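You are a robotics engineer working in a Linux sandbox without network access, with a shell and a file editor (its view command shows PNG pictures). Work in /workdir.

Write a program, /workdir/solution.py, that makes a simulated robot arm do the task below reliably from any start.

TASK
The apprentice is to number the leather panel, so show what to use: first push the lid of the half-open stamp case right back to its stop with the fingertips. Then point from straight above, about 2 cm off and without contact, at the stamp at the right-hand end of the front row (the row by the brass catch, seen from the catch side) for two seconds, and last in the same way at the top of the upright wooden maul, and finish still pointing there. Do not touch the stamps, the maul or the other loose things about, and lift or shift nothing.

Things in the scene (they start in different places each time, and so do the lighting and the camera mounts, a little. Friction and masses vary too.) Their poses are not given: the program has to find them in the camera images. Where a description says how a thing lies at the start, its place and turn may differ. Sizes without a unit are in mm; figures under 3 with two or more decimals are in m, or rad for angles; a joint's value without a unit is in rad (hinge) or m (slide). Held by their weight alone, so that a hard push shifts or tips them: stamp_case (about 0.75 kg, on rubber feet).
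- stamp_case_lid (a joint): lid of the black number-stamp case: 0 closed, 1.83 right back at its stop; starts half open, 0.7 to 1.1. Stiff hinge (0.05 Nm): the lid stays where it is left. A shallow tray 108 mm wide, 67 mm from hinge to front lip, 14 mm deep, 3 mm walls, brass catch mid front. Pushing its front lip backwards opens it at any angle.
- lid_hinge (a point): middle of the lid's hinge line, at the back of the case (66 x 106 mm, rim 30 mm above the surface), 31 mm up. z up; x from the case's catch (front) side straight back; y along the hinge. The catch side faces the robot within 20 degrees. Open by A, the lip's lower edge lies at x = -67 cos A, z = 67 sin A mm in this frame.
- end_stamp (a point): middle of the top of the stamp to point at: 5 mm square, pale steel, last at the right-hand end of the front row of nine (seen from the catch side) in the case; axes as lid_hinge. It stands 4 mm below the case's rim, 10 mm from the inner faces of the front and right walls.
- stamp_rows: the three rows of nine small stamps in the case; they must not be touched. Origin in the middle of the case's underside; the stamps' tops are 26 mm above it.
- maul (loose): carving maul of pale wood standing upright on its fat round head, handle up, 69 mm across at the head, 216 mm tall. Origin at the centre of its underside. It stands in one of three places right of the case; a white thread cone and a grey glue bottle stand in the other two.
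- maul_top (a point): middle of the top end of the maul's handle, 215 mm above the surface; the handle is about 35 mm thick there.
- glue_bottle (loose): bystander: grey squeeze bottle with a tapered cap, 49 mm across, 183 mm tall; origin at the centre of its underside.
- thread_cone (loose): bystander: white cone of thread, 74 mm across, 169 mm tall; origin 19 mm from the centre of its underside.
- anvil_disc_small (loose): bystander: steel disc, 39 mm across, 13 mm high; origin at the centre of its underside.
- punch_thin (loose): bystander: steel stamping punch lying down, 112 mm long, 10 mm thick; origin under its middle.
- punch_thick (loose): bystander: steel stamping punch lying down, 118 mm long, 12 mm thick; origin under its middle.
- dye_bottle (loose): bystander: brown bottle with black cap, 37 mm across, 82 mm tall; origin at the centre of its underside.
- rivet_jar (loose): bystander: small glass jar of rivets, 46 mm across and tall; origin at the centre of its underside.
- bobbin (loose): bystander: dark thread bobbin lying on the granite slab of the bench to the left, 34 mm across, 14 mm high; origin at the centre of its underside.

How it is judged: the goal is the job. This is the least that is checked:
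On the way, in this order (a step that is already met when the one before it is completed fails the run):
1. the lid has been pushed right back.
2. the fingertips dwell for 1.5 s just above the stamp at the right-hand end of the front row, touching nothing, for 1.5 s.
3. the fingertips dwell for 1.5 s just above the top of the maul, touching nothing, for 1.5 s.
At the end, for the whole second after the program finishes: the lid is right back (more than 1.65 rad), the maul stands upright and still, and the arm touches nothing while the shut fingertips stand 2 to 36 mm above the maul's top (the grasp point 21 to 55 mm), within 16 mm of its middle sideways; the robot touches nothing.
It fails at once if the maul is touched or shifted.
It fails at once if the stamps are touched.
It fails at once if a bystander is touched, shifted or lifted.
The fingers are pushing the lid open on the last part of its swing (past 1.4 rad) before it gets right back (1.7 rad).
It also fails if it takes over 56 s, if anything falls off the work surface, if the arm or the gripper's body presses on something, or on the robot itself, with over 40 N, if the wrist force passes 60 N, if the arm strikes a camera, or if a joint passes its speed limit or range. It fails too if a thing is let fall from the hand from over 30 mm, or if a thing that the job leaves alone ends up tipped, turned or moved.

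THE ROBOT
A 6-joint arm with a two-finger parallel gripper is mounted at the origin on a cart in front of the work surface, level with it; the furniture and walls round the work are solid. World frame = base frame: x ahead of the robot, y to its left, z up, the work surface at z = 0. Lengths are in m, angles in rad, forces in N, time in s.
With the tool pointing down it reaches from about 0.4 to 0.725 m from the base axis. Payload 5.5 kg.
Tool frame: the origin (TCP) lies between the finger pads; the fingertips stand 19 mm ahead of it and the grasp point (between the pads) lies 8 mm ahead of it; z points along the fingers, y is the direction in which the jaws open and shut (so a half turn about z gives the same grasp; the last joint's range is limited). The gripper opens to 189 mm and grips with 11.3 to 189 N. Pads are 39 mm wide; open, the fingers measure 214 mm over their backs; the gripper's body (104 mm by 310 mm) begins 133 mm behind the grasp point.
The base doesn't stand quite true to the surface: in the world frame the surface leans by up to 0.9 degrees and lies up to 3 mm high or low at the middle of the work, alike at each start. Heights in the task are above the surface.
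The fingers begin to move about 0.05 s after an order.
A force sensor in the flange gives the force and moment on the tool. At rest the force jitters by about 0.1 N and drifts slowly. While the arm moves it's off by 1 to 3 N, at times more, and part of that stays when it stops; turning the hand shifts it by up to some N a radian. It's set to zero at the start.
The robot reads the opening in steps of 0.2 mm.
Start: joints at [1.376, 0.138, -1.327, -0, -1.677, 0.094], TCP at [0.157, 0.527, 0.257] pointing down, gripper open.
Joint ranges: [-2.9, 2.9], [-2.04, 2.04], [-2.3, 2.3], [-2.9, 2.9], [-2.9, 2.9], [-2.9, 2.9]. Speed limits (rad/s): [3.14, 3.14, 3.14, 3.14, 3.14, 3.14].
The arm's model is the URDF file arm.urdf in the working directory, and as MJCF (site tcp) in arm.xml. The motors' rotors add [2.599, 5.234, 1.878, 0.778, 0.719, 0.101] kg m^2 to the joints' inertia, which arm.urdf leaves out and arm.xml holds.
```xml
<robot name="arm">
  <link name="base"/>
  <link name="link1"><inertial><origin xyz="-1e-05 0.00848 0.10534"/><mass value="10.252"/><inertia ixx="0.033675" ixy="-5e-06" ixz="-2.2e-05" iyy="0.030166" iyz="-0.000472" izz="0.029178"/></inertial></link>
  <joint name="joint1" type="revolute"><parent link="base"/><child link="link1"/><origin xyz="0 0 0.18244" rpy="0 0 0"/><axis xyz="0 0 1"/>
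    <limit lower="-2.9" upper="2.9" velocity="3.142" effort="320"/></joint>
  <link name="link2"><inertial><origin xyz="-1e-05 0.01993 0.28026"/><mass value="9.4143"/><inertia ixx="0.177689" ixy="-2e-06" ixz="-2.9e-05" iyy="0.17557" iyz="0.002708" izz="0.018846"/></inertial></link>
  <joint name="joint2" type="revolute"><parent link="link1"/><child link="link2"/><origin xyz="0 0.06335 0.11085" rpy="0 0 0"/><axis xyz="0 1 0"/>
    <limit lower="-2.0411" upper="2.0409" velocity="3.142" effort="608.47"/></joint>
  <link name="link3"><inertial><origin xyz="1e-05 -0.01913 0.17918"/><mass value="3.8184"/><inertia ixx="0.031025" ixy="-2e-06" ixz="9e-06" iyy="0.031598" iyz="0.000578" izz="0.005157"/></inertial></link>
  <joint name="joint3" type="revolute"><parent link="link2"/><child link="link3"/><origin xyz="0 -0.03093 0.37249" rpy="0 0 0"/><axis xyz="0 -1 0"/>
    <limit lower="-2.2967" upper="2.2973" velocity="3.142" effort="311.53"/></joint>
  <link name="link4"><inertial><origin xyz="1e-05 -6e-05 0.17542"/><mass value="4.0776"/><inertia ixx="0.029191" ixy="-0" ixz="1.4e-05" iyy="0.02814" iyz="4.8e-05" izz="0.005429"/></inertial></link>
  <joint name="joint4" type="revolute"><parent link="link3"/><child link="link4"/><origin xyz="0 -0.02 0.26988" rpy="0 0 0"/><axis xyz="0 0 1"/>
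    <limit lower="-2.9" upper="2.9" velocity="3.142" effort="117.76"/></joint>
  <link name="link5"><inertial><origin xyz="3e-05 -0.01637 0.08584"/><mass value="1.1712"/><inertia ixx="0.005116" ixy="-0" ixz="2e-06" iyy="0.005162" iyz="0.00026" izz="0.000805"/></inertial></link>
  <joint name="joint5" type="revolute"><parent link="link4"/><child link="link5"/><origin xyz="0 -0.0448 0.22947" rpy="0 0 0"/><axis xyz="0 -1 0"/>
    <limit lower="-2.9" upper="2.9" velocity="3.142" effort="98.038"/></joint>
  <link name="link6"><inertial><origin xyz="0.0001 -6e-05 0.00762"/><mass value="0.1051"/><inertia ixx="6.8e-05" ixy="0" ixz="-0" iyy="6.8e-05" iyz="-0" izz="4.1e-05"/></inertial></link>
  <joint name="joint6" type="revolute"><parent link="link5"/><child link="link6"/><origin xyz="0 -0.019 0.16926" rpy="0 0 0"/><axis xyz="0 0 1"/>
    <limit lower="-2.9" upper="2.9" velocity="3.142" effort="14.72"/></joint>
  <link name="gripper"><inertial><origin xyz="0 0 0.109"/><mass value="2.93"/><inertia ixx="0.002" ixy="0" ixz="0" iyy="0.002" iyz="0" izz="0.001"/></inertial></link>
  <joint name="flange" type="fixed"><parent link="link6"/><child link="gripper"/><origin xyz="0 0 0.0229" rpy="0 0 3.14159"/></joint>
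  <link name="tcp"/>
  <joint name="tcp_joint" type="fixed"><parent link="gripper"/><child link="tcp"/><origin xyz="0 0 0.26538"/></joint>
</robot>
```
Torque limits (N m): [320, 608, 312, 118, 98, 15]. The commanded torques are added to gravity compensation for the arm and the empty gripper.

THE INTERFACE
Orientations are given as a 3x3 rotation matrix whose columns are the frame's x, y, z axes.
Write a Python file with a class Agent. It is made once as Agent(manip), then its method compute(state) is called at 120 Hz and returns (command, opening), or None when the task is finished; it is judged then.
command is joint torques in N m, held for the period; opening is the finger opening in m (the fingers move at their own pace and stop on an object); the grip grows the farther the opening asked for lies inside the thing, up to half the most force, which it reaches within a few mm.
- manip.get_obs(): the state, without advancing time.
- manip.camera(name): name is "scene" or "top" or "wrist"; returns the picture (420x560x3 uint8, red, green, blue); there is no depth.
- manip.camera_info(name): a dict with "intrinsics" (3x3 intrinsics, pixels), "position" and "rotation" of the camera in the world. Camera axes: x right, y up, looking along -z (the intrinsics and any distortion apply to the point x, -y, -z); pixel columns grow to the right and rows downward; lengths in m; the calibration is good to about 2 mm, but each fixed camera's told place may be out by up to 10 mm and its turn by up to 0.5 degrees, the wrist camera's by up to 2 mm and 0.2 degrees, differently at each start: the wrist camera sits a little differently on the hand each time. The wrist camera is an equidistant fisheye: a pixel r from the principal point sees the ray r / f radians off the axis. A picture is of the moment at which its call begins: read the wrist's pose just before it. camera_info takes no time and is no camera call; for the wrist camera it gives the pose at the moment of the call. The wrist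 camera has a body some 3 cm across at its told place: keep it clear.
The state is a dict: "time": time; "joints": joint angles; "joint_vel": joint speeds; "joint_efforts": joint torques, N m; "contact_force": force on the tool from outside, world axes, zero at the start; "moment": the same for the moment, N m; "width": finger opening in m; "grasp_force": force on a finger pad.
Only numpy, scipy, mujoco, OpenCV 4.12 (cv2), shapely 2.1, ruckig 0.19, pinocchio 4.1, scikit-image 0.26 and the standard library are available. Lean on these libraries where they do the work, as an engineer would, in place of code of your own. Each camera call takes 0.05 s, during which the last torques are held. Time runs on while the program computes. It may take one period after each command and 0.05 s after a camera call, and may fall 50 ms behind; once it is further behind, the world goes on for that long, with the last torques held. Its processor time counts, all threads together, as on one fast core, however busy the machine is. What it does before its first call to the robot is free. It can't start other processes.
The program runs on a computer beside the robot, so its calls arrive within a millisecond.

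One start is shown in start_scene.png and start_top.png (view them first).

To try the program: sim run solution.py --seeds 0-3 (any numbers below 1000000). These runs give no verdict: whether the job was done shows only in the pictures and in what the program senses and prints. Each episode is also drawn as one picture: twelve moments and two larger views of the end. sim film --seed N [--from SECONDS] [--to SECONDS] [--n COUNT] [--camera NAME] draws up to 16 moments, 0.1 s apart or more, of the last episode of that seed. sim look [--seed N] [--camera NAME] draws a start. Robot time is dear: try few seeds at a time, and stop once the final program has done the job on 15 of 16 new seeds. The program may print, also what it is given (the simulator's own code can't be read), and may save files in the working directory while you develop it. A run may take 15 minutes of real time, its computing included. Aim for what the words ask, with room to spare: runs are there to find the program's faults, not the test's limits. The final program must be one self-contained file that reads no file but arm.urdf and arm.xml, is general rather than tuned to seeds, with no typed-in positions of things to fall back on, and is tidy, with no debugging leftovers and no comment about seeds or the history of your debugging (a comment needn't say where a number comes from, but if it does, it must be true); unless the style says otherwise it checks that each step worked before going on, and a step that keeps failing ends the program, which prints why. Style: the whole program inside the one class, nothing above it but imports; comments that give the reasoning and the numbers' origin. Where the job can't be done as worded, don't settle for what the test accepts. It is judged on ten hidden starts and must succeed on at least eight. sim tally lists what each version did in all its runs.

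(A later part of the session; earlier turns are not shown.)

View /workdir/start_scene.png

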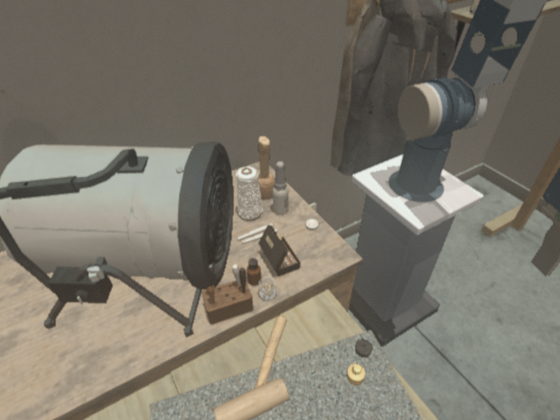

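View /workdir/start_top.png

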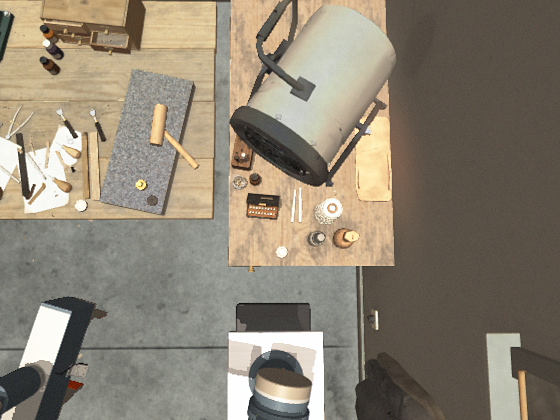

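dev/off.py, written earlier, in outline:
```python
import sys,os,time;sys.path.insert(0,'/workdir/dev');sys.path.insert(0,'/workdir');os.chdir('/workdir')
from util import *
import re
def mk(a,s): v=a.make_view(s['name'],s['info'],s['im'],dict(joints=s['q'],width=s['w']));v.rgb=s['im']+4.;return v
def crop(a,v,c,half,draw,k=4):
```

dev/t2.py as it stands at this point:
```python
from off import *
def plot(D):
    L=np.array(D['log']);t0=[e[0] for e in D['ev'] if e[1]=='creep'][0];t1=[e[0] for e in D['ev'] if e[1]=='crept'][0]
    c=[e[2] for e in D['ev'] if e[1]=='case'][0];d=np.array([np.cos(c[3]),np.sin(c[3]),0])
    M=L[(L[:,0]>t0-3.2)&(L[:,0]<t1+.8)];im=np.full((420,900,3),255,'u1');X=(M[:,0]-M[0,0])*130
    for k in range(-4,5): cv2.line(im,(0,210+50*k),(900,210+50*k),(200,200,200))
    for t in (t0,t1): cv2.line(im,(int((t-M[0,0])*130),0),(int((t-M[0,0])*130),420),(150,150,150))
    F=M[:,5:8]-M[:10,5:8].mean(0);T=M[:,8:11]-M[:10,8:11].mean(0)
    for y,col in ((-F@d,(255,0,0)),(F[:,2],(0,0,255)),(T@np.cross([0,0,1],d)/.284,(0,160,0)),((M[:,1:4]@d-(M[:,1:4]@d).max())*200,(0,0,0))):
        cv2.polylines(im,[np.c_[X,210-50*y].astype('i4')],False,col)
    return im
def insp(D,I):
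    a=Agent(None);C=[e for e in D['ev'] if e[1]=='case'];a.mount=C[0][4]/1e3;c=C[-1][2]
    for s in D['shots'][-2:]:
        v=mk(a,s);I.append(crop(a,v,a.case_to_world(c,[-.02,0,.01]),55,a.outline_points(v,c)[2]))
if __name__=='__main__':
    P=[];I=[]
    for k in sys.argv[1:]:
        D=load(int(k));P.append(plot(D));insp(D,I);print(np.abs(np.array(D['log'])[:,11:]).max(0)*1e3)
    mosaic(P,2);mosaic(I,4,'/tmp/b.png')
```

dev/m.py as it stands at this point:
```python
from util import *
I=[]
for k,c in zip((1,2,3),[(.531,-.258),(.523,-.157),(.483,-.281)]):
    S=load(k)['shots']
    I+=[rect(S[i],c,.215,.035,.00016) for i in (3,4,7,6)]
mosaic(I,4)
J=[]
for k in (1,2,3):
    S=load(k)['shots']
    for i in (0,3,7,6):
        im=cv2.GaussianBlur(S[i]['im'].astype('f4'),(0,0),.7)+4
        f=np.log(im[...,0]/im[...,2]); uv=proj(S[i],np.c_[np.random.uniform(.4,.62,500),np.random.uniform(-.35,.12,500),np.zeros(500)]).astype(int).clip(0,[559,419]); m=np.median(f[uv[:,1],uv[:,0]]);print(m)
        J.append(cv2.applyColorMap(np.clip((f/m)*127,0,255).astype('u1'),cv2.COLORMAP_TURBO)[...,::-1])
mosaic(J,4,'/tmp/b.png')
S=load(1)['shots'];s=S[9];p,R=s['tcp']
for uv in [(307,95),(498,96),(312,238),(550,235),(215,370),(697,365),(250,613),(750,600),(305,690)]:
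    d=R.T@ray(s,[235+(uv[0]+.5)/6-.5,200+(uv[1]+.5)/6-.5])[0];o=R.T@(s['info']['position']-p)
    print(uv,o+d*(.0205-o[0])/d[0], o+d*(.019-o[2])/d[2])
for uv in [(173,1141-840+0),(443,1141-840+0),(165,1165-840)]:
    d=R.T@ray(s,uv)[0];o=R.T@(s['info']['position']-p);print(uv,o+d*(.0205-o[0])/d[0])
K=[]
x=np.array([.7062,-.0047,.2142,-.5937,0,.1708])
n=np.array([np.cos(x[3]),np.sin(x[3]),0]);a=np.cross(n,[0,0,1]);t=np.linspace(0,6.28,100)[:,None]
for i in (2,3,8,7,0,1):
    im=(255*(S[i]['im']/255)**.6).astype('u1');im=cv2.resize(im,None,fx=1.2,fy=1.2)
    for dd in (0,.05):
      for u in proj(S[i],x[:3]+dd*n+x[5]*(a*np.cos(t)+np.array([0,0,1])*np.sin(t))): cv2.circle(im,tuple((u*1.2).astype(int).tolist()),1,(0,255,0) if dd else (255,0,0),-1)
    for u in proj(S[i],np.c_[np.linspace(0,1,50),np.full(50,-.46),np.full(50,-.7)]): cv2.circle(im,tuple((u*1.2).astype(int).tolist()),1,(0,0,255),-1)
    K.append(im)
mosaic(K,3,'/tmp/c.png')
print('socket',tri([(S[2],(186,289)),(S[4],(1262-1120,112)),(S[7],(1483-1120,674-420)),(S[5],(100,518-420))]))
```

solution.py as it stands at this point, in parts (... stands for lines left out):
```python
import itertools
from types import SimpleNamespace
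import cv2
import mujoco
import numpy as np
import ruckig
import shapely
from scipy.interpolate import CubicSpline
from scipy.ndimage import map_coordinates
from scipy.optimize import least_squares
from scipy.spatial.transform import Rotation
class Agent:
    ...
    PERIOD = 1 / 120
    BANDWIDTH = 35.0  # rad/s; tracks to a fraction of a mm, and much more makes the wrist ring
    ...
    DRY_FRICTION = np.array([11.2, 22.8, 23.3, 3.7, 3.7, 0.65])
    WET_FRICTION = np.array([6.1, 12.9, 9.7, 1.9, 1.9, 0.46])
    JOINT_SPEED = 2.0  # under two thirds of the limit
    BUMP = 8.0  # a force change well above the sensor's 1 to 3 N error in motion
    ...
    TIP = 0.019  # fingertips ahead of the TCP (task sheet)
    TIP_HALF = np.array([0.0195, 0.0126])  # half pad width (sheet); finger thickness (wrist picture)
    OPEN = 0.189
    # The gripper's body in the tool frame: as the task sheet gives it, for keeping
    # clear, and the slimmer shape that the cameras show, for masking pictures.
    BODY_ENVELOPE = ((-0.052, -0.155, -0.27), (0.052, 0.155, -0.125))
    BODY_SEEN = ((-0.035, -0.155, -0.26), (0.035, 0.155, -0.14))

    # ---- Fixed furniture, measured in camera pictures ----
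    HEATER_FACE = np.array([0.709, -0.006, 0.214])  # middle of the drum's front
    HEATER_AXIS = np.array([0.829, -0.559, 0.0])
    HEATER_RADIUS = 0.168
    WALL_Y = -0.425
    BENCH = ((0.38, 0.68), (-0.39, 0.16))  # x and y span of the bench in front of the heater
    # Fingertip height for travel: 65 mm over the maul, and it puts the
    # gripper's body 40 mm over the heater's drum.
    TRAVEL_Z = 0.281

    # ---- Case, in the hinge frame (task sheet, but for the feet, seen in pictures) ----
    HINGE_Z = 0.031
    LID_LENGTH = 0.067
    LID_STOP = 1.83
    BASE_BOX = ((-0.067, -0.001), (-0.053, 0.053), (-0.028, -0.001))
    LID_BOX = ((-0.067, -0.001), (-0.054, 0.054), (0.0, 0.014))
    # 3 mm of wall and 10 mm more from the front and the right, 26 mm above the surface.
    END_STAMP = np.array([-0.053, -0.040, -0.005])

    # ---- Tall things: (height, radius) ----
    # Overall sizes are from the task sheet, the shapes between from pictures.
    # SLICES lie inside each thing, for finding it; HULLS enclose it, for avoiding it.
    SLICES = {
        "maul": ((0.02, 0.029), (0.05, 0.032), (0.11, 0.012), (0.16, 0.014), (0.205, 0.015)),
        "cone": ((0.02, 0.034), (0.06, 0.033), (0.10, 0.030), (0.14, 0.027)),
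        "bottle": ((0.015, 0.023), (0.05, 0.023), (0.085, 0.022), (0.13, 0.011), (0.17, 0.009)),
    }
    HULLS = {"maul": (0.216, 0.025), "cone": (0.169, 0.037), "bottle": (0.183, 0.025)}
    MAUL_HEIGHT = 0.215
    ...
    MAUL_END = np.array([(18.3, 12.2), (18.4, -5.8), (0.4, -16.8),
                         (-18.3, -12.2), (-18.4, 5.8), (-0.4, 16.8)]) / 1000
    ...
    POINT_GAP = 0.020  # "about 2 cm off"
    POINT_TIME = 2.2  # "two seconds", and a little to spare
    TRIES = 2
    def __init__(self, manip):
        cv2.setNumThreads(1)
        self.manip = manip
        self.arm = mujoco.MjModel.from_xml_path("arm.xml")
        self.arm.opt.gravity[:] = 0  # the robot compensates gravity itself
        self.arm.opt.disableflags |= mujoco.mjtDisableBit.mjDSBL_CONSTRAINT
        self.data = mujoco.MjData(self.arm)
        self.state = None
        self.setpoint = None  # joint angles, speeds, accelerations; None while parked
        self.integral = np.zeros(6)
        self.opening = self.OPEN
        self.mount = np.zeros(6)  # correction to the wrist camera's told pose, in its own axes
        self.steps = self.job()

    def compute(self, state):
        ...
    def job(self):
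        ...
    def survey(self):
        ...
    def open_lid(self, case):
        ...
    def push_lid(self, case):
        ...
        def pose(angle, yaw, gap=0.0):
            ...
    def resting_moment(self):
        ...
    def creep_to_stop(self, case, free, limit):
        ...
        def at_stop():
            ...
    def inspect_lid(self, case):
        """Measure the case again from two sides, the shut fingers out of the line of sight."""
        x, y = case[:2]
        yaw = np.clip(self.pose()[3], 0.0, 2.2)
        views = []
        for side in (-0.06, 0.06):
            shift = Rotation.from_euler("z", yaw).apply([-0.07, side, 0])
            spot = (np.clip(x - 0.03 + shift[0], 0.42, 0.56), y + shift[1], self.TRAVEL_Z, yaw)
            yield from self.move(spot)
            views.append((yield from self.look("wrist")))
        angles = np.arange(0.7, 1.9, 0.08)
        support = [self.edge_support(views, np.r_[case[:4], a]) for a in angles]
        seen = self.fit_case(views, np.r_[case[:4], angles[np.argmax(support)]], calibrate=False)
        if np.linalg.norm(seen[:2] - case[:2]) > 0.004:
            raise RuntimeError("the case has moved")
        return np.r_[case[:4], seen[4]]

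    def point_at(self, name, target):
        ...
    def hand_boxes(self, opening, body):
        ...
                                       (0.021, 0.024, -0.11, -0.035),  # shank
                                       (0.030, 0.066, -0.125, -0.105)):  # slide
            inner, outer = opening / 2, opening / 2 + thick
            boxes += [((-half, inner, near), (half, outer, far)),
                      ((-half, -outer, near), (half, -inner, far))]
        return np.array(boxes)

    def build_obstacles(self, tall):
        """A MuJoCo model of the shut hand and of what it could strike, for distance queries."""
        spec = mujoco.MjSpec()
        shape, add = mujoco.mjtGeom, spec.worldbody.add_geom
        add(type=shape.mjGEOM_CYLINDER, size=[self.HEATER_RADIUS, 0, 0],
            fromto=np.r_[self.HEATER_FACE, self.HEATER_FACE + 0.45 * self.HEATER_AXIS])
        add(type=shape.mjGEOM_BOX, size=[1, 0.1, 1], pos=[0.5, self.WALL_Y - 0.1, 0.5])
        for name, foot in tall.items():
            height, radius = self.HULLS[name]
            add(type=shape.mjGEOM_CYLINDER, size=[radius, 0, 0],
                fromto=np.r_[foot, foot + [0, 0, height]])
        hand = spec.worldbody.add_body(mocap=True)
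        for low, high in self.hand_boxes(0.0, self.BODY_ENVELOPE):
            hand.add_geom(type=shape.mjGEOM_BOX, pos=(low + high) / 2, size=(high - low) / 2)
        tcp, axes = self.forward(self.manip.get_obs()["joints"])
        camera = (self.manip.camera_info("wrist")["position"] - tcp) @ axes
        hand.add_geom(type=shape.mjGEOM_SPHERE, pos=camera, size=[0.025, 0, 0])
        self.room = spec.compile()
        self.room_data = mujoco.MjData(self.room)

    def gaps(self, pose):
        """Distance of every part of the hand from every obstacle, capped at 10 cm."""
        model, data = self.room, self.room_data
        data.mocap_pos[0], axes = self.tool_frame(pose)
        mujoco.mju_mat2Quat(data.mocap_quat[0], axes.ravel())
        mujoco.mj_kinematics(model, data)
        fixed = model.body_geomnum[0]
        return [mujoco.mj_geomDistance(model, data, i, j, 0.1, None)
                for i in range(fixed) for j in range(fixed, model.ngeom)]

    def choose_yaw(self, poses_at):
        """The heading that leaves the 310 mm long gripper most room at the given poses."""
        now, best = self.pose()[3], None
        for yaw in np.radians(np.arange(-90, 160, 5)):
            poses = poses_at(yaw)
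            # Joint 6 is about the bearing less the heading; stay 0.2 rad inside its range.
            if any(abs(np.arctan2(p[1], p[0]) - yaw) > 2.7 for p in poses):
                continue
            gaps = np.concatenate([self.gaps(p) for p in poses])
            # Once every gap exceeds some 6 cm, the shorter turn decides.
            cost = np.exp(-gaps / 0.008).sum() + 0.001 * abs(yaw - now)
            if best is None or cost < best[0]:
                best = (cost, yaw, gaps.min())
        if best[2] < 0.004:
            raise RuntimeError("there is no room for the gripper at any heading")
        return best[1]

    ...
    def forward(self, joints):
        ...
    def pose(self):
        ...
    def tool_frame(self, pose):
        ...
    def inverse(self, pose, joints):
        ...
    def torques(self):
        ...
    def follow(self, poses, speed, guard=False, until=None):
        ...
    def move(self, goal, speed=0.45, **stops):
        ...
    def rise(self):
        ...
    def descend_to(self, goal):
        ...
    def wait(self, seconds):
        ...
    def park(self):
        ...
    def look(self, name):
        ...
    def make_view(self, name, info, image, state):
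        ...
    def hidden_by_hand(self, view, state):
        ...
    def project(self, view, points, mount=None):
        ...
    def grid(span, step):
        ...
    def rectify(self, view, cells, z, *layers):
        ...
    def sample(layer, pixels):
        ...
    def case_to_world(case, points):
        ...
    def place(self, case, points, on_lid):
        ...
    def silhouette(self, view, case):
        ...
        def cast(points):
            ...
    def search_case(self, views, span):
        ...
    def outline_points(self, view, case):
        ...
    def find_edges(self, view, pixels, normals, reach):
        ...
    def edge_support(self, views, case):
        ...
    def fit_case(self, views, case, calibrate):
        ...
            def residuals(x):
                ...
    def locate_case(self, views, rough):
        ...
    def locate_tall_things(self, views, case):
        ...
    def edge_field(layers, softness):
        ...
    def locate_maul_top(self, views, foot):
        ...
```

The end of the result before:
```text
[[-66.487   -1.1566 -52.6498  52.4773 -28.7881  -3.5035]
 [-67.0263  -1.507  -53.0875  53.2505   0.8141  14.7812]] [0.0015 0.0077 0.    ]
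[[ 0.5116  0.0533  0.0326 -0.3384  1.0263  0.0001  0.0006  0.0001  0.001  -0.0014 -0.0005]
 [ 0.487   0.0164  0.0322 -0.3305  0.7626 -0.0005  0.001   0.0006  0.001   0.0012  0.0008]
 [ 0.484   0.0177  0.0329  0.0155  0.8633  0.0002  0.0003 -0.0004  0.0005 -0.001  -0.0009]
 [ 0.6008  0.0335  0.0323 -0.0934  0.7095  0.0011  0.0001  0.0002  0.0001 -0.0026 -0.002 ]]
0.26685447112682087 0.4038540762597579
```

```bash
cd /workdir; python - <<'E'
s=open('solution.py').read()
def rep(a,b):
    global s
    assert a in s,a
    s=s.replace(a,b)
rep("(task sheet, but for the feet, seen in pictures)","(task sheet; feet and gaps at the hinge from pictures)")
rep("(-0.028, -0.001))","(-0.029, -0.002))");rep("(0.0, 0.014))","(0.001, 0.015))");rep("[-0.053, -0.040, -0.005]","[-0.054, -0.040, -0.005]")
rep("np.arange(0.7, 1.9, 0.08)","np.arange(0.7, 1.9, 0.04)")
open('solution.py','w').write(s)
E
cat > dev/t3.py <<'E'
from off import *
I=[];J=[];K=[]
for k in sys.argv[1:]:
    S=load(int(k))['shots'];a,c,V=check(S,I,J)
    if int(k) in (1,2,3): continue
    views=[mk(a,s) for s in S[7:9]];t=time.process_time();ang=np.arange(.7,1.9,.04);sup=np.array([a.edge_support(views,np.r_[c[:4],x]) for x in ang]);print(sup.round(2)[-12:])
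    seen=a.fit_case(views,np.r_[c[:4],ang[sup.argmax()]],False);print(' seen',seen-np.r_[c[:4],0],time.process_time()-t)
    for v in views:K.append(crop(a,v,a.case_to_world(c,[-.01,0,.01]),55,np.r_[a.outline_points(v,seen)[2],a.project(v,a.case_to_world(c,a.END_STAMP+np.outer(np.arange(9),[0,.01,0])))]))
mosaic(I,6);mosaic(J,4,'/tmp/b.png');mosaic(K,4,'/tmp/c.png')
E
python dev/t3.py 1 2 3 4 5 6 7 | grep -v "^ {"
```

View /tmp/c.png

```text
   chk 0.649   chk 0.677   chk 0.994 bias -0.329849223825147
   chk 0.949   chk 0.863   chk 0.886   chk 0.511
 rough [ 0.518   0.08    0.031  -0.3142  0.75  ] case [ 0.515   0.0804  0.0325 -0.2701  0.957 ] mount [-0.5515  1.1951 -0.0432 -0.0907 -0.9012  0.5684] 
   chk 0.432   chk 0.54   chk 0.945 bias -0.23009088298238659
   chk 0.893   chk 0.801   chk 0.963   chk 0.687
 rough [ 0.592   0.034   0.031  -0.1047  0.75  ] case [ 0.601   0.0338  0.0312 -0.0916  0.7026] mount [ 0.9679  0.3436  0.0372 -0.1695 -2.5779 -1.4209] 
   chk 0.685   chk 0.71   chk 0.989 bias -0.18989314022080342
   chk 0.909   chk 0.91   chk 0.816   chk 0.627
 rough [0.572 0.108 0.031 0.    1.05 ] case [0.5834 0.0897 0.0279 0.0044 0.9246] mount [ 0.9966 -0.9074  0.5528 -1.3093 -2.5913 -0.5439] 
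   chk 0.622   chk 0.527   chk 0.993 bias -0.04389137787965095
   chk 0.973   chk 0.867   chk 0.978   chk 0.61
 rough [ 0.516   0.058   0.031  -0.3142  1.05  ] case [ 0.5118  0.0533  0.0291 -0.3379  1.0254] mount [ 0.0707  0.7641  0.7107  1.4888 -1.5049 -0.933 ] 
[0.56 0.58 0.56 0.55 0.62 0.69 0.69 0.68 0.69 0.74 0.96 0.95]
   chk 0.961 bias -0.09162449672408798
 seen [-0.0002  0.0002  0.     -0.0009  1.8446] 0.32403899900000077
   chk 0.594   chk 0.618   chk 0.986 bias -0.35327170443090555
   chk 0.811   chk 0.857   chk 0.939   chk 0.602
 rough [ 0.47    0.02    0.031  -0.3142  1.05  ] case [ 0.4871  0.0163  0.0316 -0.3307  0.7566] mount [-0.5681  1.2874  0.1921  0.6345  1.03    0.6294] 
[0.58 0.59 0.57 0.64 0.63 0.71 0.71 0.69 0.71 0.74 0.99 0.97]
   chk 0.991 bias -0.4162392118597426
 seen [-0.0001  0.0001 -0.      0.0013  1.8443] 0.33582406200000037
   chk 0.438   chk 0.469   chk 0.994 bias -0.3140545394606887
   chk 0.937   chk 0.833   chk 0.904   chk 0.691
 rough [0.5   0.008 0.031 0.    0.75 ] case [0.4841 0.0177 0.0323 0.0146 0.8574] mount [ 0.2707  1.0318 -0.0594 -1.0478 -0.8395 -0.6448] 
[0.56 0.59 0.6  0.56 0.6  0.72 0.71 0.7  0.73 0.77 0.98 0.97]
   chk 0.979 bias -0.1676804010474626
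 seen [-0.      0.0001 -0.      0.0038  1.8377] 0.32422017599999897
   chk 0.434   chk 0.46   chk 0.951 bias -0.2768361939157646
   chk 0.845   chk 0.793   chk 0.967   chk 0.719
 rough [ 0.592   0.034   0.031  -0.1047  0.75  ] case [ 0.601   0.0337  0.0314 -0.0921  0.7029] mount [ 1.0413  0.3561 -0.0079 -0.1332 -2.865  -2.5151] 
[0.63 0.66 0.69 0.7  0.71 0.79 0.8  0.75 0.75 0.76 0.9  0.91]
   chk 0.909 bias -0.41731793375986337
 seen [-0.0006 -0.0001 -0.     -0.0011  1.8605] 0.2129389530000001
```

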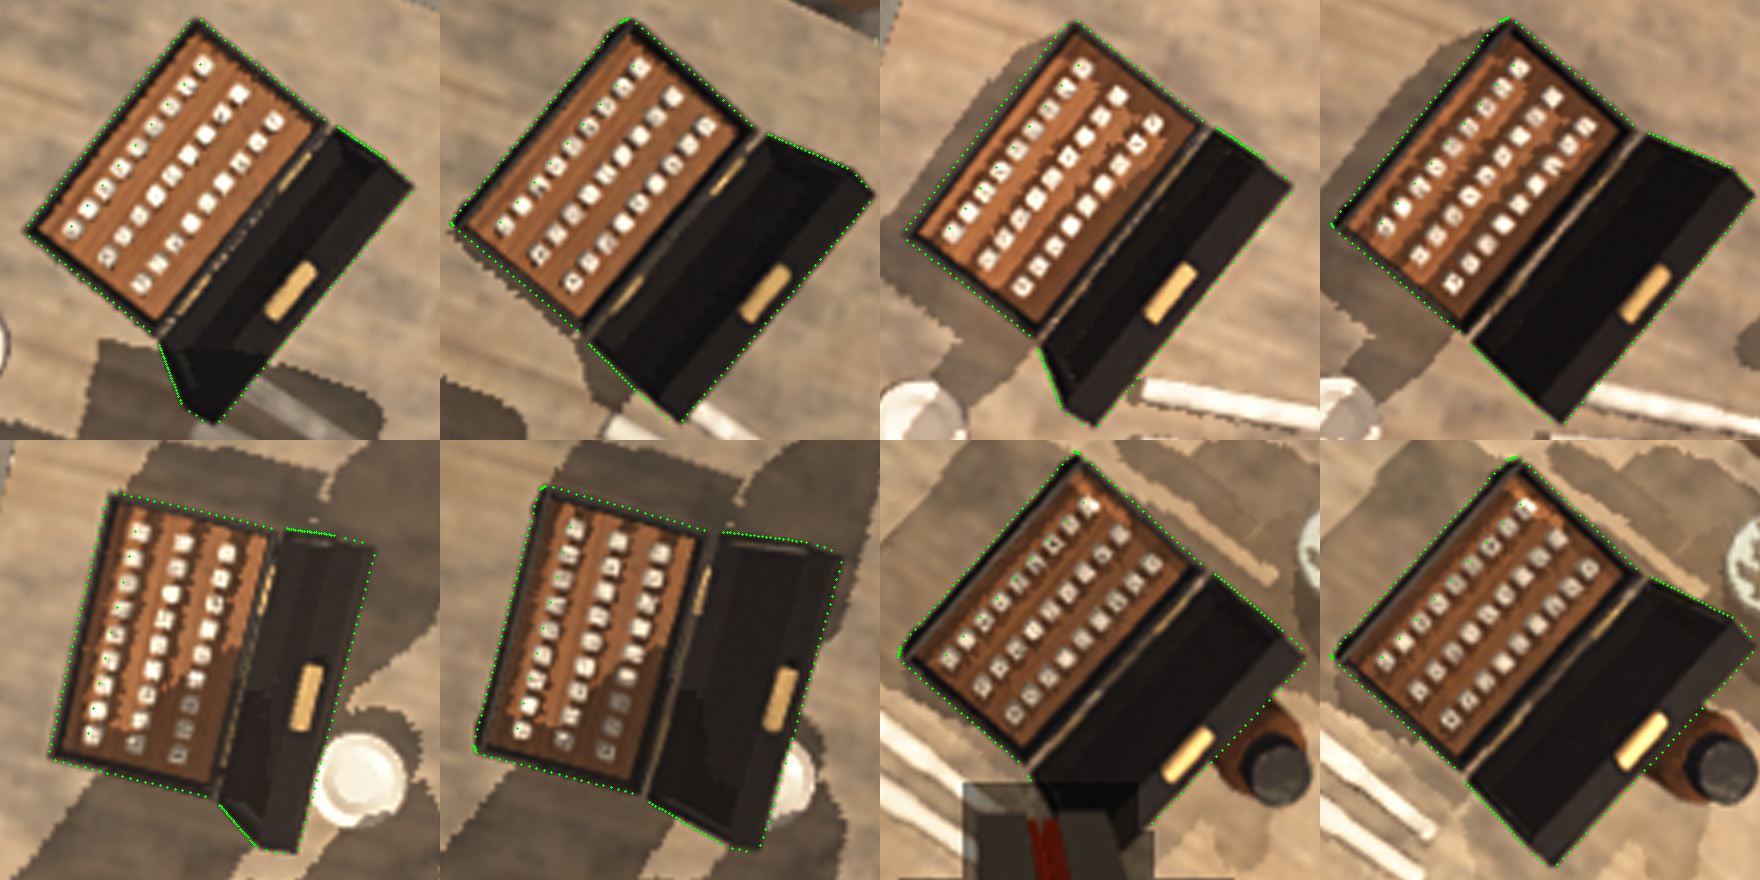

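```bash
cd /workdir; sed -i 's/\[-0.054, -0.040, -0.005\]/[-0.0535, -0.040, -0.005]/' solution.py; cat > dev/carve.py <<'E'
from off import *
a=Agent(None);V=[]
for k in range(1,8):
    V+=[mk(a,s) for s in load(k)['shots'] if s['name']=='wrist']
cells=a.grid(((.56,.80),(-.24,.10)),.001);I=[]
for z in (.16,.214,.25,.29,.33,.36):
    n=np.zeros(cells.shape[:2]);
    for v in V:
        bg=(((v.light>.7)|((v.warmth>.9)&(v.light>.4)))*v.clear).astype('f4');n+=a.rectify(v,cells,z,bg)[0]
    im=np.repeat((255*np.clip(n/8,0,1)).astype('u1')[...,None],3,2)
    d=cells-a.HEATER_FACE[:2];ax=d@a.HEATER_AXIS[:2];lat=d@[.559,.829];ins=((ax>0)&(np.hypot(lat,z-.214)<a.HEATER_RADIUS)).astype('u1')
    im[(cv2.dilate(ins,np.ones((3,3)))-ins)>0]=(255,0,0);im[::50,::5]=(0,160,255);im[::5,40::50]=(0,160,255)
    I.append(cv2.resize(im[::-1,::-1],None,fx=2,fy=2,interpolation=0))
mosaic(I,3)
E
python dev/carve.py
```

View /tmp/a.png

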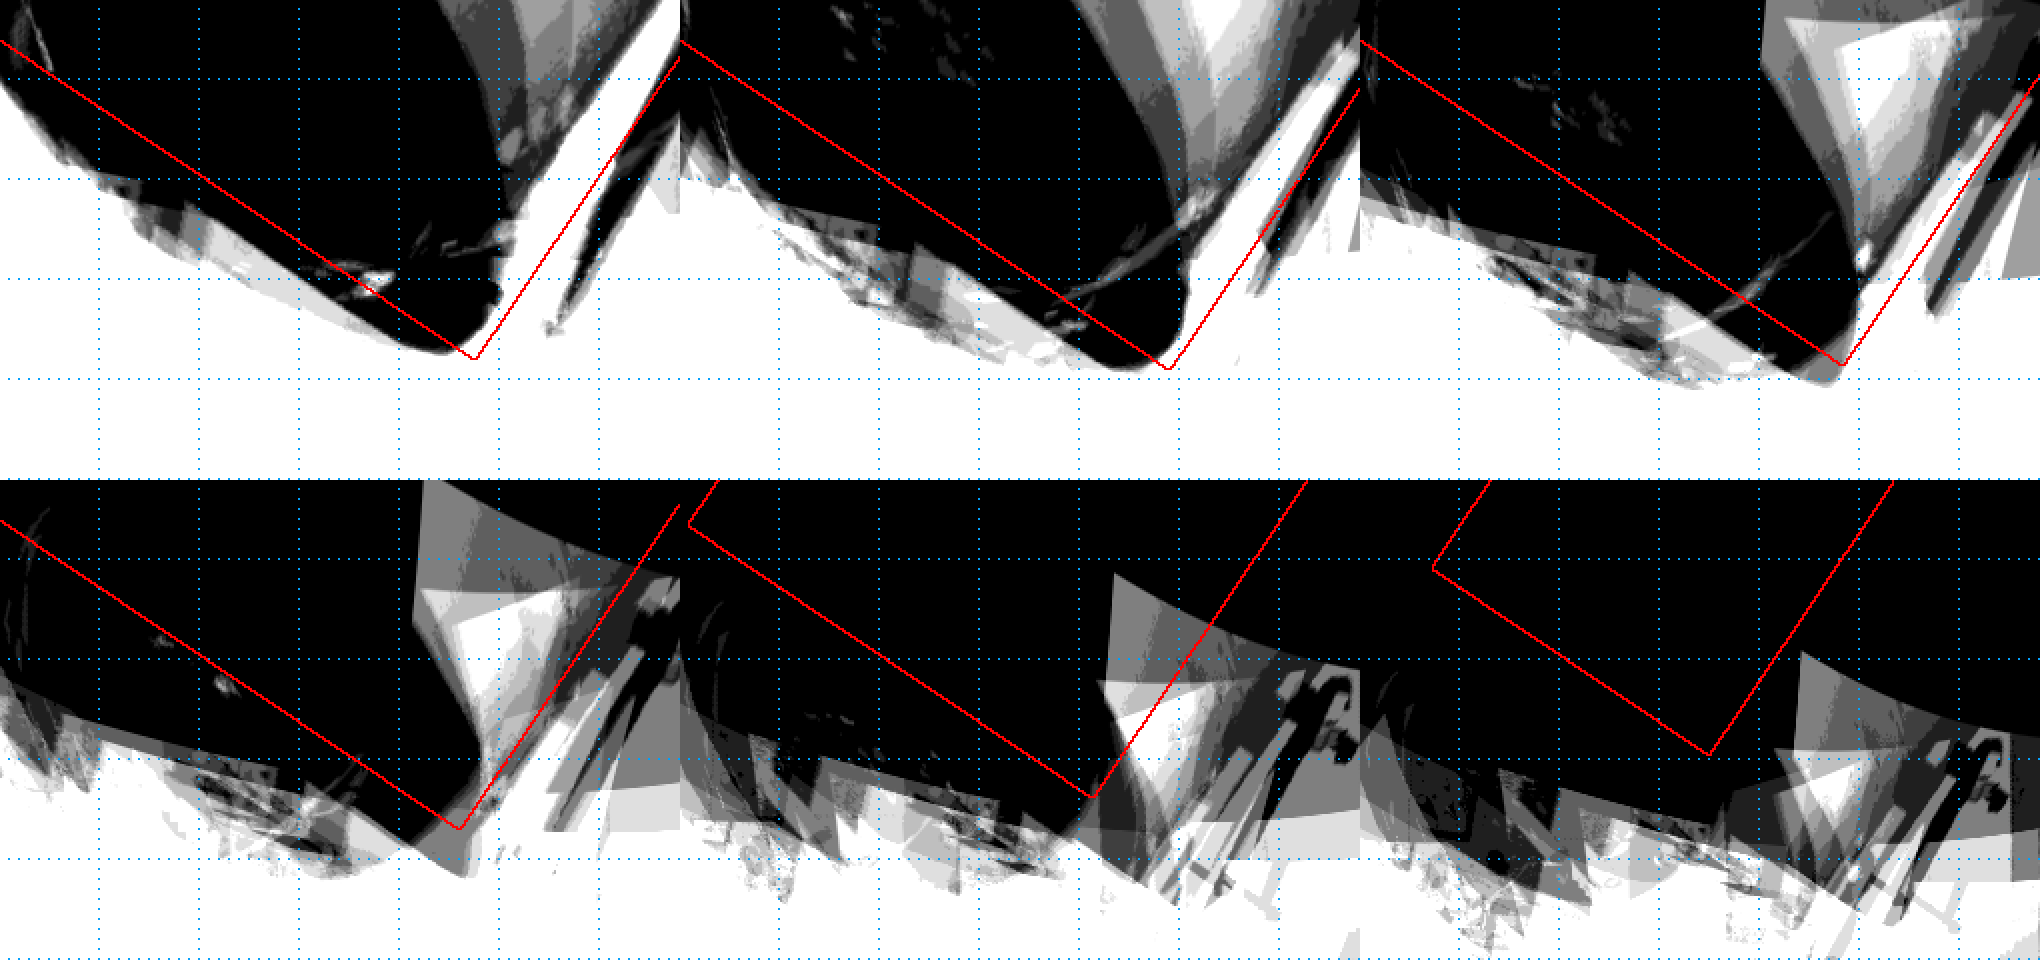

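```bash
cd /workdir; python - <<'E'
s=open('solution.py').read()
def rep(a,b):
    global s
    assert a in s,a
    s=s.replace(a,b)
rep("[0.709, -0.006, 0.214]","[0.706, -0.004, 0.214]")
rep("    HEATER_RADIUS = 0.168\n","    HEATER_RIM = ((0.0, 0.154), (0.012, 0.168))  # (setback, radius): its edge is rounded\n")
rep('''        add(type=shape.mjGEOM_CYLINDER, size=[self.HEATER_RADIUS, 0, 0],
            fromto=np.r_[self.HEATER_FACE, self.HEATER_FACE + 0.45 * self.HEATER_AXIS])
''','''        for setback, radius in self.HEATER_RIM:
            add(type=shape.mjGEOM_CYLINDER, size=[radius, 0, 0],
                fromto=(self.HEATER_FACE + np.outer([setback, 0.45], self.HEATER_AXIS)).ravel())
''')
rep("if best[2] < 0.004:","if best[2] < 0.002:")
open('solution.py','w').write(s)
E
cat > dev/plan.py <<'E'
from off import *
S=load(4)['shots'][1]
class M:
    def get_obs(s): return dict(joints=S['q'])
    def camera_info(s,n): return S['info']
a=Agent(M());a.state=dict(joints=load(4)['shots'][6]['q'])
def tr(tip):
    try:
        y=a.choose_yaw(lambda t:[np.r_[tip,t]]);p=np.r_[tip,y];g=[min(a.gaps(np.r_[p[:2],z,y])) for z in np.linspace(tip[2],.281,8)]
        q=a.state['joints']
        for w in np.linspace(a.pose(),np.r_[p[:2],.281,y],20): q=a.inverse(w,q)
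        for w in np.linspace(np.r_[p[:2],.281,y],p,20): q=a.inverse(w,q)
        return '%4d/%3d/%3d'%(np.degrees(y),g[0]*1e3,min(g)*1e3)
    except RuntimeError as e: return '%12s'%str(e)[-11:]
far=lambda:np.array([0,1.,0])
print('maul')
for x in (.62,.6,.59,.57,.5,.42,.39):
    r=[]
    for y in (-.1,-.12,-.14,-.16,-.2,-.28,-.32,-.35):
        a.build_obstacles(dict(maul=np.array([x,y,0])));r.append(tr(np.array([x,y,.235])))
    print(x,*r)
for m in ((.47,-.11),(.42,-.12),(.55,-.11)):
  print('stamp, maul at',m)
  a.build_obstacles(dict(maul=np.array([*m,0]),bottle=np.array([1.03-m[0],-.12,0])))
  for x in (.58,.56,.52,.46,.41,.39): print(x,*[tr(np.array([x,y,.046])) for y in (.06,.02,0,-.02,-.04)])
E
python dev/plan.py
```

```text
maul
0.62  any heading  any heading  any heading  any heading   55/ 19/ 19   80/ 19/ 19   85/ 19/  0   85/  9/  0
0.6   55/  9/  9   65/  2/  2   75/  4/  4   75/  6/  6   55/ 19/ 19   80/ 19/  0   90/ 19/  0   95/  9/  0
0.59   50/ 16/ 16   59/  9/  9   70/ 12/ 12   35/ 13/ 13   50/ 19/  0   85/ 19/ 19  105/ 14/  0   85/  9/  0
0.57   -5/ 19/ 19    0/ 19/ 19   10/ 19/ 19   20/ 19/ 19   50/ 19/  0   85/ 19/  0   90/ 19/  0   90/ 19/  0
0.5   40/ 19/ 19   45/ 19/ 19   55/ 19/ 19   59/ 19/ 19   75/ 19/ 19   85/ 19/  0   85/ 19/  0   90/ 19/  0
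0.42   80/ 19/ 19   80/ 19/ 19   80/ 19/ 19   80/ 19/ 19   80/ 19/ 19   85/ 19/ 19   95/ 19/  0  any heading
0.39   80/ 19/ 19   80/ 19/ 19   80/ 19/ 19   80/ 19/ 19   80/ 19/ 19   90/ 19/  0   90/ 19/  0   85/  9/  0
stamp, maul at (0.47, -0.11)
0.58  119/ 22/ 22  -10/  7/  7  any heading  any heading  any heading
0.56  115/ 32/ 32  115/  2/  2    0/  7/  7    0/  7/  7  any heading
0.52  110/ 56/ 56  110/ 28/ 28  105/ 15/ 15  any heading  any heading
0.46   80/ 76/ 76  100/ 52/ 52  100/ 33/ 33  100/ 13/ 13  any heading
0.41   80/ 77/ 77  105/ 64/ 64  115/ 48/ 48  125/ 31/ 31  130/ 15/ 15
0.39   85/ 85/ 85  105/ 69/ 69  119/ 58/ 58  130/ 43/ 43  140/ 29/ 29
stamp, maul at (0.42, -0.12)
0.58  140/ 60/ 60  135/ 32/ 32  135/ 17/ 17  150/  7/  7  150/  7/  7
0.56  140/ 47/ 47  135/ 17/ 17  130/  4/  4   -5/  7/  7  150/  4/  4
0.52  110/ 56/ 56  105/ 26/ 26    0/ 14/ 14    0/ 14/ 14    0/ 14/ 14
0.46   80/ 76/ 76   95/ 58/ 58   95/ 39/ 39   95/ 19/ 19   59/  6/  6
0.41   80/ 91/ 91   90/ 63/ 63   95/ 43/ 43   95/ 23/ 23  100/  3/  3
0.39   80/ 95/ 95   95/ 65/ 65  105/ 46/ 46  105/ 27/ 27  110/  8/  8
stamp, maul at (0.55, -0.11)
0.58  125/ 24/ 24  125/  6/  6  any heading  any heading  any heading
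0.56  119/ 39/ 39  115/ 10/ 10  125/  6/  6  any heading  any heading
0.52  115/ 65/ 65  115/ 33/ 33  110/ 23/ 23  115/  6/  6  any heading
0.46   85/ 78/ 78  105/ 63/ 63  105/ 44/ 44  110/ 24/ 24  115/  8/  8
0.41   85/ 80/ 80  105/ 76/ 76  115/ 61/ 61  125/ 45/ 45  130/ 30/ 30
0.39   85/ 80/ 80  100/ 76/ 76  115/ 70/ 70  130/ 57/ 57  140/ 43/ 43
```

```bash
cd /workdir; python - <<'E'
s=open('solution.py').read()
a=s.index("    def build_obstacles");b=s.index("    def choose_yaw")
s=s[:a]+'''    def build_obstacles(self, tall):
        """Describe the shut hand, and what it could strike, as upright prisms: (outline, bottom, top)."""
        prisms = [(shapely.box(-1, self.WALL_Y - 1, 2, self.WALL_Y), 0.0, 2.0)]
        for name, foot in tall.items():
            height, radius = self.HULLS[name]
            prisms.append((shapely.Point(foot[:2]).buffer(radius), foot[2], foot[2] + height))
        # The heater's drum is cut into 1 cm layers, each as wide as the drum gets in it.
        across = np.cross([0, 0, 1], self.HEATER_AXIS)
        for level in np.arange(-0.17, 0.165, 0.01):
            offset = min(abs(level), abs(level + 0.01))
            corners = [self.HEATER_FACE + depth * self.HEATER_AXIS + side * np.sqrt(radius ** 2 - offset ** 2) * across
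                       for setback, radius in self.HEATER_RIM if radius > offset
                       for depth in (setback, 0.45) for side in (-1, 1)]
            bottom = self.HEATER_FACE[2] + level
            prisms.append((shapely.multipoints(corners).convex_hull, bottom, bottom + 0.01))
        self.obstacles = [np.array(column) for column in zip(*prisms)]
        tcp, axes = self.forward(self.state["joints"])
        camera = (self.manip.camera_info("wrist")["position"] - tcp) @ axes
        boxes = [*self.hand_boxes(0.0, self.BODY_ENVELOPE), np.array([camera - 0.02, camera + 0.02])]
        self.hand_corners = np.array([list(itertools.product(*box.T)) for box in boxes])

    def gaps(self, pose):
        """Each part of the hand's least distance from any obstacle on the way straight down to a pose."""
        tcp, axes = self.tool_frame(pose)
        corners = self.hand_corners @ axes.T + tcp
        outlines, _, tops = self.obstacles
        beside = shapely.distance(shapely.convex_hull(shapely.multipoints(corners))[:, None], outlines)
        above = corners[..., 2].min(1, keepdims=True) - tops
        return np.hypot(beside, above.clip(0)).min(1)

'''+s[b:]
# only the tops matter, as the hand comes down from above
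s=s.replace("upright prisms: (outline, bottom, top)","upright prisms: (outline, top)").replace("self.WALL_Y), 0.0, 2.0)","self.WALL_Y), 2.0)").replace("buffer(radius), foot[2], foot[2] + height","buffer(radius), foot[2] + height")
s=s.replace("outlines, _, tops","outlines, tops")
a=s.index("        # The heater's drum is cut");b=s.index("        self.obstacles =")
s=s[:a]+'''        # The hand comes from above, so the upper half of the heater's drum will do, in 1 cm steps.
        across = np.cross([0, 0, 1], self.HEATER_AXIS)
        for level in np.arange(0, self.HEATER_RIM[-1][1], 0.01):
            corners = [self.HEATER_FACE + depth * self.HEATER_AXIS + side * np.sqrt(radius ** 2 - level ** 2) * across
                       for setback, radius in self.HEATER_RIM if radius > level
                       for depth in (setback, 0.45) for side in (-1, 1)]
            prisms.append((shapely.multipoints(corners).convex_hull, self.HEATER_FACE[2] + level + 0.01))
'''+s[b:]
s=s.replace("        self.steps = self.job()","        self.obstacles = self.hand_corners = None\n        self.steps = self.job()")
open('solution.py','w').write(s)
E
sed -i "s/^a=Agent(M());.*/a=Agent(M());S=load(4)['shots'][6];a.state=dict(joints=S['q'])/" dev/plan.py; time python dev/plan.py | head -16; cat solution.py dev/wrap.py > dev/w.py; sim run dev/w.py --seeds 25,13,14,18 ; python dev/t2.py -4 -3 -2 -1
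```

View /tmp/a.png

```text
maul
0.62  any heading  any heading  any heading  any heading   55/ 19/ 19   80/ 19/ 19   90/ 19/ 19   90/ 19/ 19
0.6   -5/  9/  9  any heading   80/  2/  2   45/  3/  3   55/ 19/ 19   80/ 19/ 19   90/ 19/ 19   90/ 19/ 19
0.59   -5/ 18/ 18    0/ 10/ 10    5/ 11/ 11   29/ 13/ 13   55/ 19/ 19   80/ 19/ 19   90/ 19/ 19   90/ 19/ 19
0.57   -5/ 19/ 19    5/ 19/ 19   10/ 19/ 19   25/ 19/ 19   55/ 19/ 19   85/ 19/ 19   90/ 19/ 19   90/ 19/ 19
0.5   35/ 19/ 19   40/ 19/ 19   50/ 19/ 19   55/ 19/ 19   70/ 19/ 19   85/ 19/ 19   90/ 19/ 19   90/ 19/ 19
0.42   80/ 19/ 19   80/ 19/ 19   80/ 19/ 19   80/ 19/ 19   80/ 19/ 19   85/ 19/ 19   90/ 19/ 19   90/ 19/ 19
0.39   80/ 19/ 19   80/ 19/ 19   80/ 19/ 19   80/ 19/ 19   80/ 19/ 19   85/ 19/ 19   90/ 19/ 19   90/ 19/ 19
stamp, maul at (0.47, -0.11)
0.58  119/ 22/ 22  -10/  7/  7  any heading  any heading  any heading
0.56  115/ 32/ 32    0/  7/  7    0/  7/  7    0/  7/  7  any heading
0.52  110/ 56/ 56  110/ 28/ 28  105/ 15/ 15  any heading  any heading
0.46   80/ 76/ 76   90/ 53/ 53   95/ 33/ 33   95/ 13/ 13  any heading
0.41   80/ 77/ 77  105/ 64/ 64  115/ 48/ 48  125/ 31/ 31  130/ 15/ 15
0.39   80/ 76/ 76  105/ 69/ 69  119/ 58/ 58  130/ 43/ 43  140/ 29/ 29
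stamp, maul at (0.42, -0.12)
seed 25: ran (31.86 s, 1.04 s of it while the program computed)
  peaks (forces smoothed over 0.04 s; joint_speed as a share of its limit): {'wrist_N': 6.74, 'joint_speed': 0.64}
  printed:
    7.3 case [ 0.601   0.0337  0.0314 -0.0925  0.7043] 0.96 [ 1.   0.3 -0.  -0.1 -2.9 -2.5]
    7.3 maul [ 0.538  -0.15    0.0004] [ 0.534  -0.157   0.2154]
    7.3 yaw 140 gap 0.05
    16.7 short of limit mm 2.6 True
    19.8 case [ 0.6004  0.0336  0.0314 -0.0933  1.8606] 0.91 
    Lid seen at 1.86 rad
    19.8 yaw 135 gap 0.023
    Pointed at the end stamp
    25.9 yaw 40 gap 0.019
    Pointed at the maul
    30.6 end [ 0.534  -0.1569  0.2355  0.6989]
seed 13: ran (31.17 s, 0.92 s of it while the program computed)
  peaks (forces smoothed over 0.04 s; joint_speed as a share of its limit): {'wrist_N': 6.74, 'joint_speed': 0.64}
  printed:
    7.3 case [ 0.5854  0.0364  0.028  -0.1691  0.7303] 1.0 [-0.8 -0.3  0.7 -0.2  0.7 -0.4]
    7.3 maul [ 0.468 -0.156 -0.003] [ 0.461  -0.157   0.2165]
    7.3 yaw 140 gap 0.064
    16.2 short of limit mm 3.4 True
    19.4 case [ 0.5847  0.0372  0.028  -0.1677  1.8606] 0.94 
    Lid seen at 1.86 rad
    19.4 yaw 120 gap 0.032
    Pointed at the end stamp
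    25.5 yaw 65 gap 0.024
    Pointed at the maul
    29.9 end [ 0.461  -0.1569  0.2365  1.1351]
seed 14: ran (31.27 s, 0.92 s of it while the program computed)
  peaks (forces smoothed over 0.04 s; joint_speed as a share of its limit): {'wrist_N': 6.63, 'joint_speed': 0.64}
  printed:
    7.5 case [0.5794 0.0975 0.0302 0.2502 0.9574] 1.0 [-0.1  0.4  0.3  0.2 -0.7 -0.5]
    7.5 maul [ 0.562  -0.148  -0.0008] [ 0.557  -0.145   0.2157]
    7.5 yaw 125 gap 0.083
    15.9 short of limit mm 2.8 True
    19.1 case [0.5792 0.0975 0.0302 0.2507 1.8505] 0.98 
    Lid seen at 1.85 rad
    19.1 yaw 120 gap 0.048
    Pointed at the end stamp
    25.2 yaw 10 gap 0.021
    Pointed at the maul
    30.0 end [ 0.557  -0.1449  0.2357  0.1753]
seed 18: ran (30.63 s, 0.98 s of it while the program computed)
  peaks (forces smoothed over 0.04 s; joint_speed as a share of its limit): {'wrist_N': 6.66, 'joint_speed': 0.64}
  printed:
    7.1 case [ 0.4987 -0.0339  0.0326 -0.2926  1.0829] 0.99 [-0.1  0.9 -0.2  0.6 -0.8  1.1]
    7.1 maul [ 0.454  -0.328   0.0016] [ 0.457  -0.328   0.2181]
    7.1 yaw 130 gap 0.078
    15.4 short of limit mm 2.47 True
    18.6 case [ 0.4984 -0.0338  0.0326 -0.2926  1.8495] 0.97 
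    Lid seen at 1.85 rad
    18.6 yaw 120 gap 0.07
    Pointed at the end stamp
    24.8 yaw 90 gap 0.021
    Pointed at the maul
    29.3 end [ 0.4571 -0.3279  0.2381  1.571 ]
seed 13 drawn, picture: /workdir/pics/film_13_13.png
seed 14 drawn, picture: /workdir/pics/film_13_14.png
seed 18 drawn, picture: /workdir/pics/film_13_18.png
seed 25 drawn, picture: /workdir/pics/film_13_25.png
4 run
[0.3452 0.4364 0.5981 0.2057 0.5828 1.2875]
[0.3164 0.4126 0.6527 0.2043 0.6201 1.2733]
[0.4103 0.3678 0.6391 0.2036 0.4948 1.2651]
[0.313  0.3557 0.6272 0.2052 0.4876 1.2694]

real	0m4.501s
user	0m4.939s
sys	0m0.088s
```

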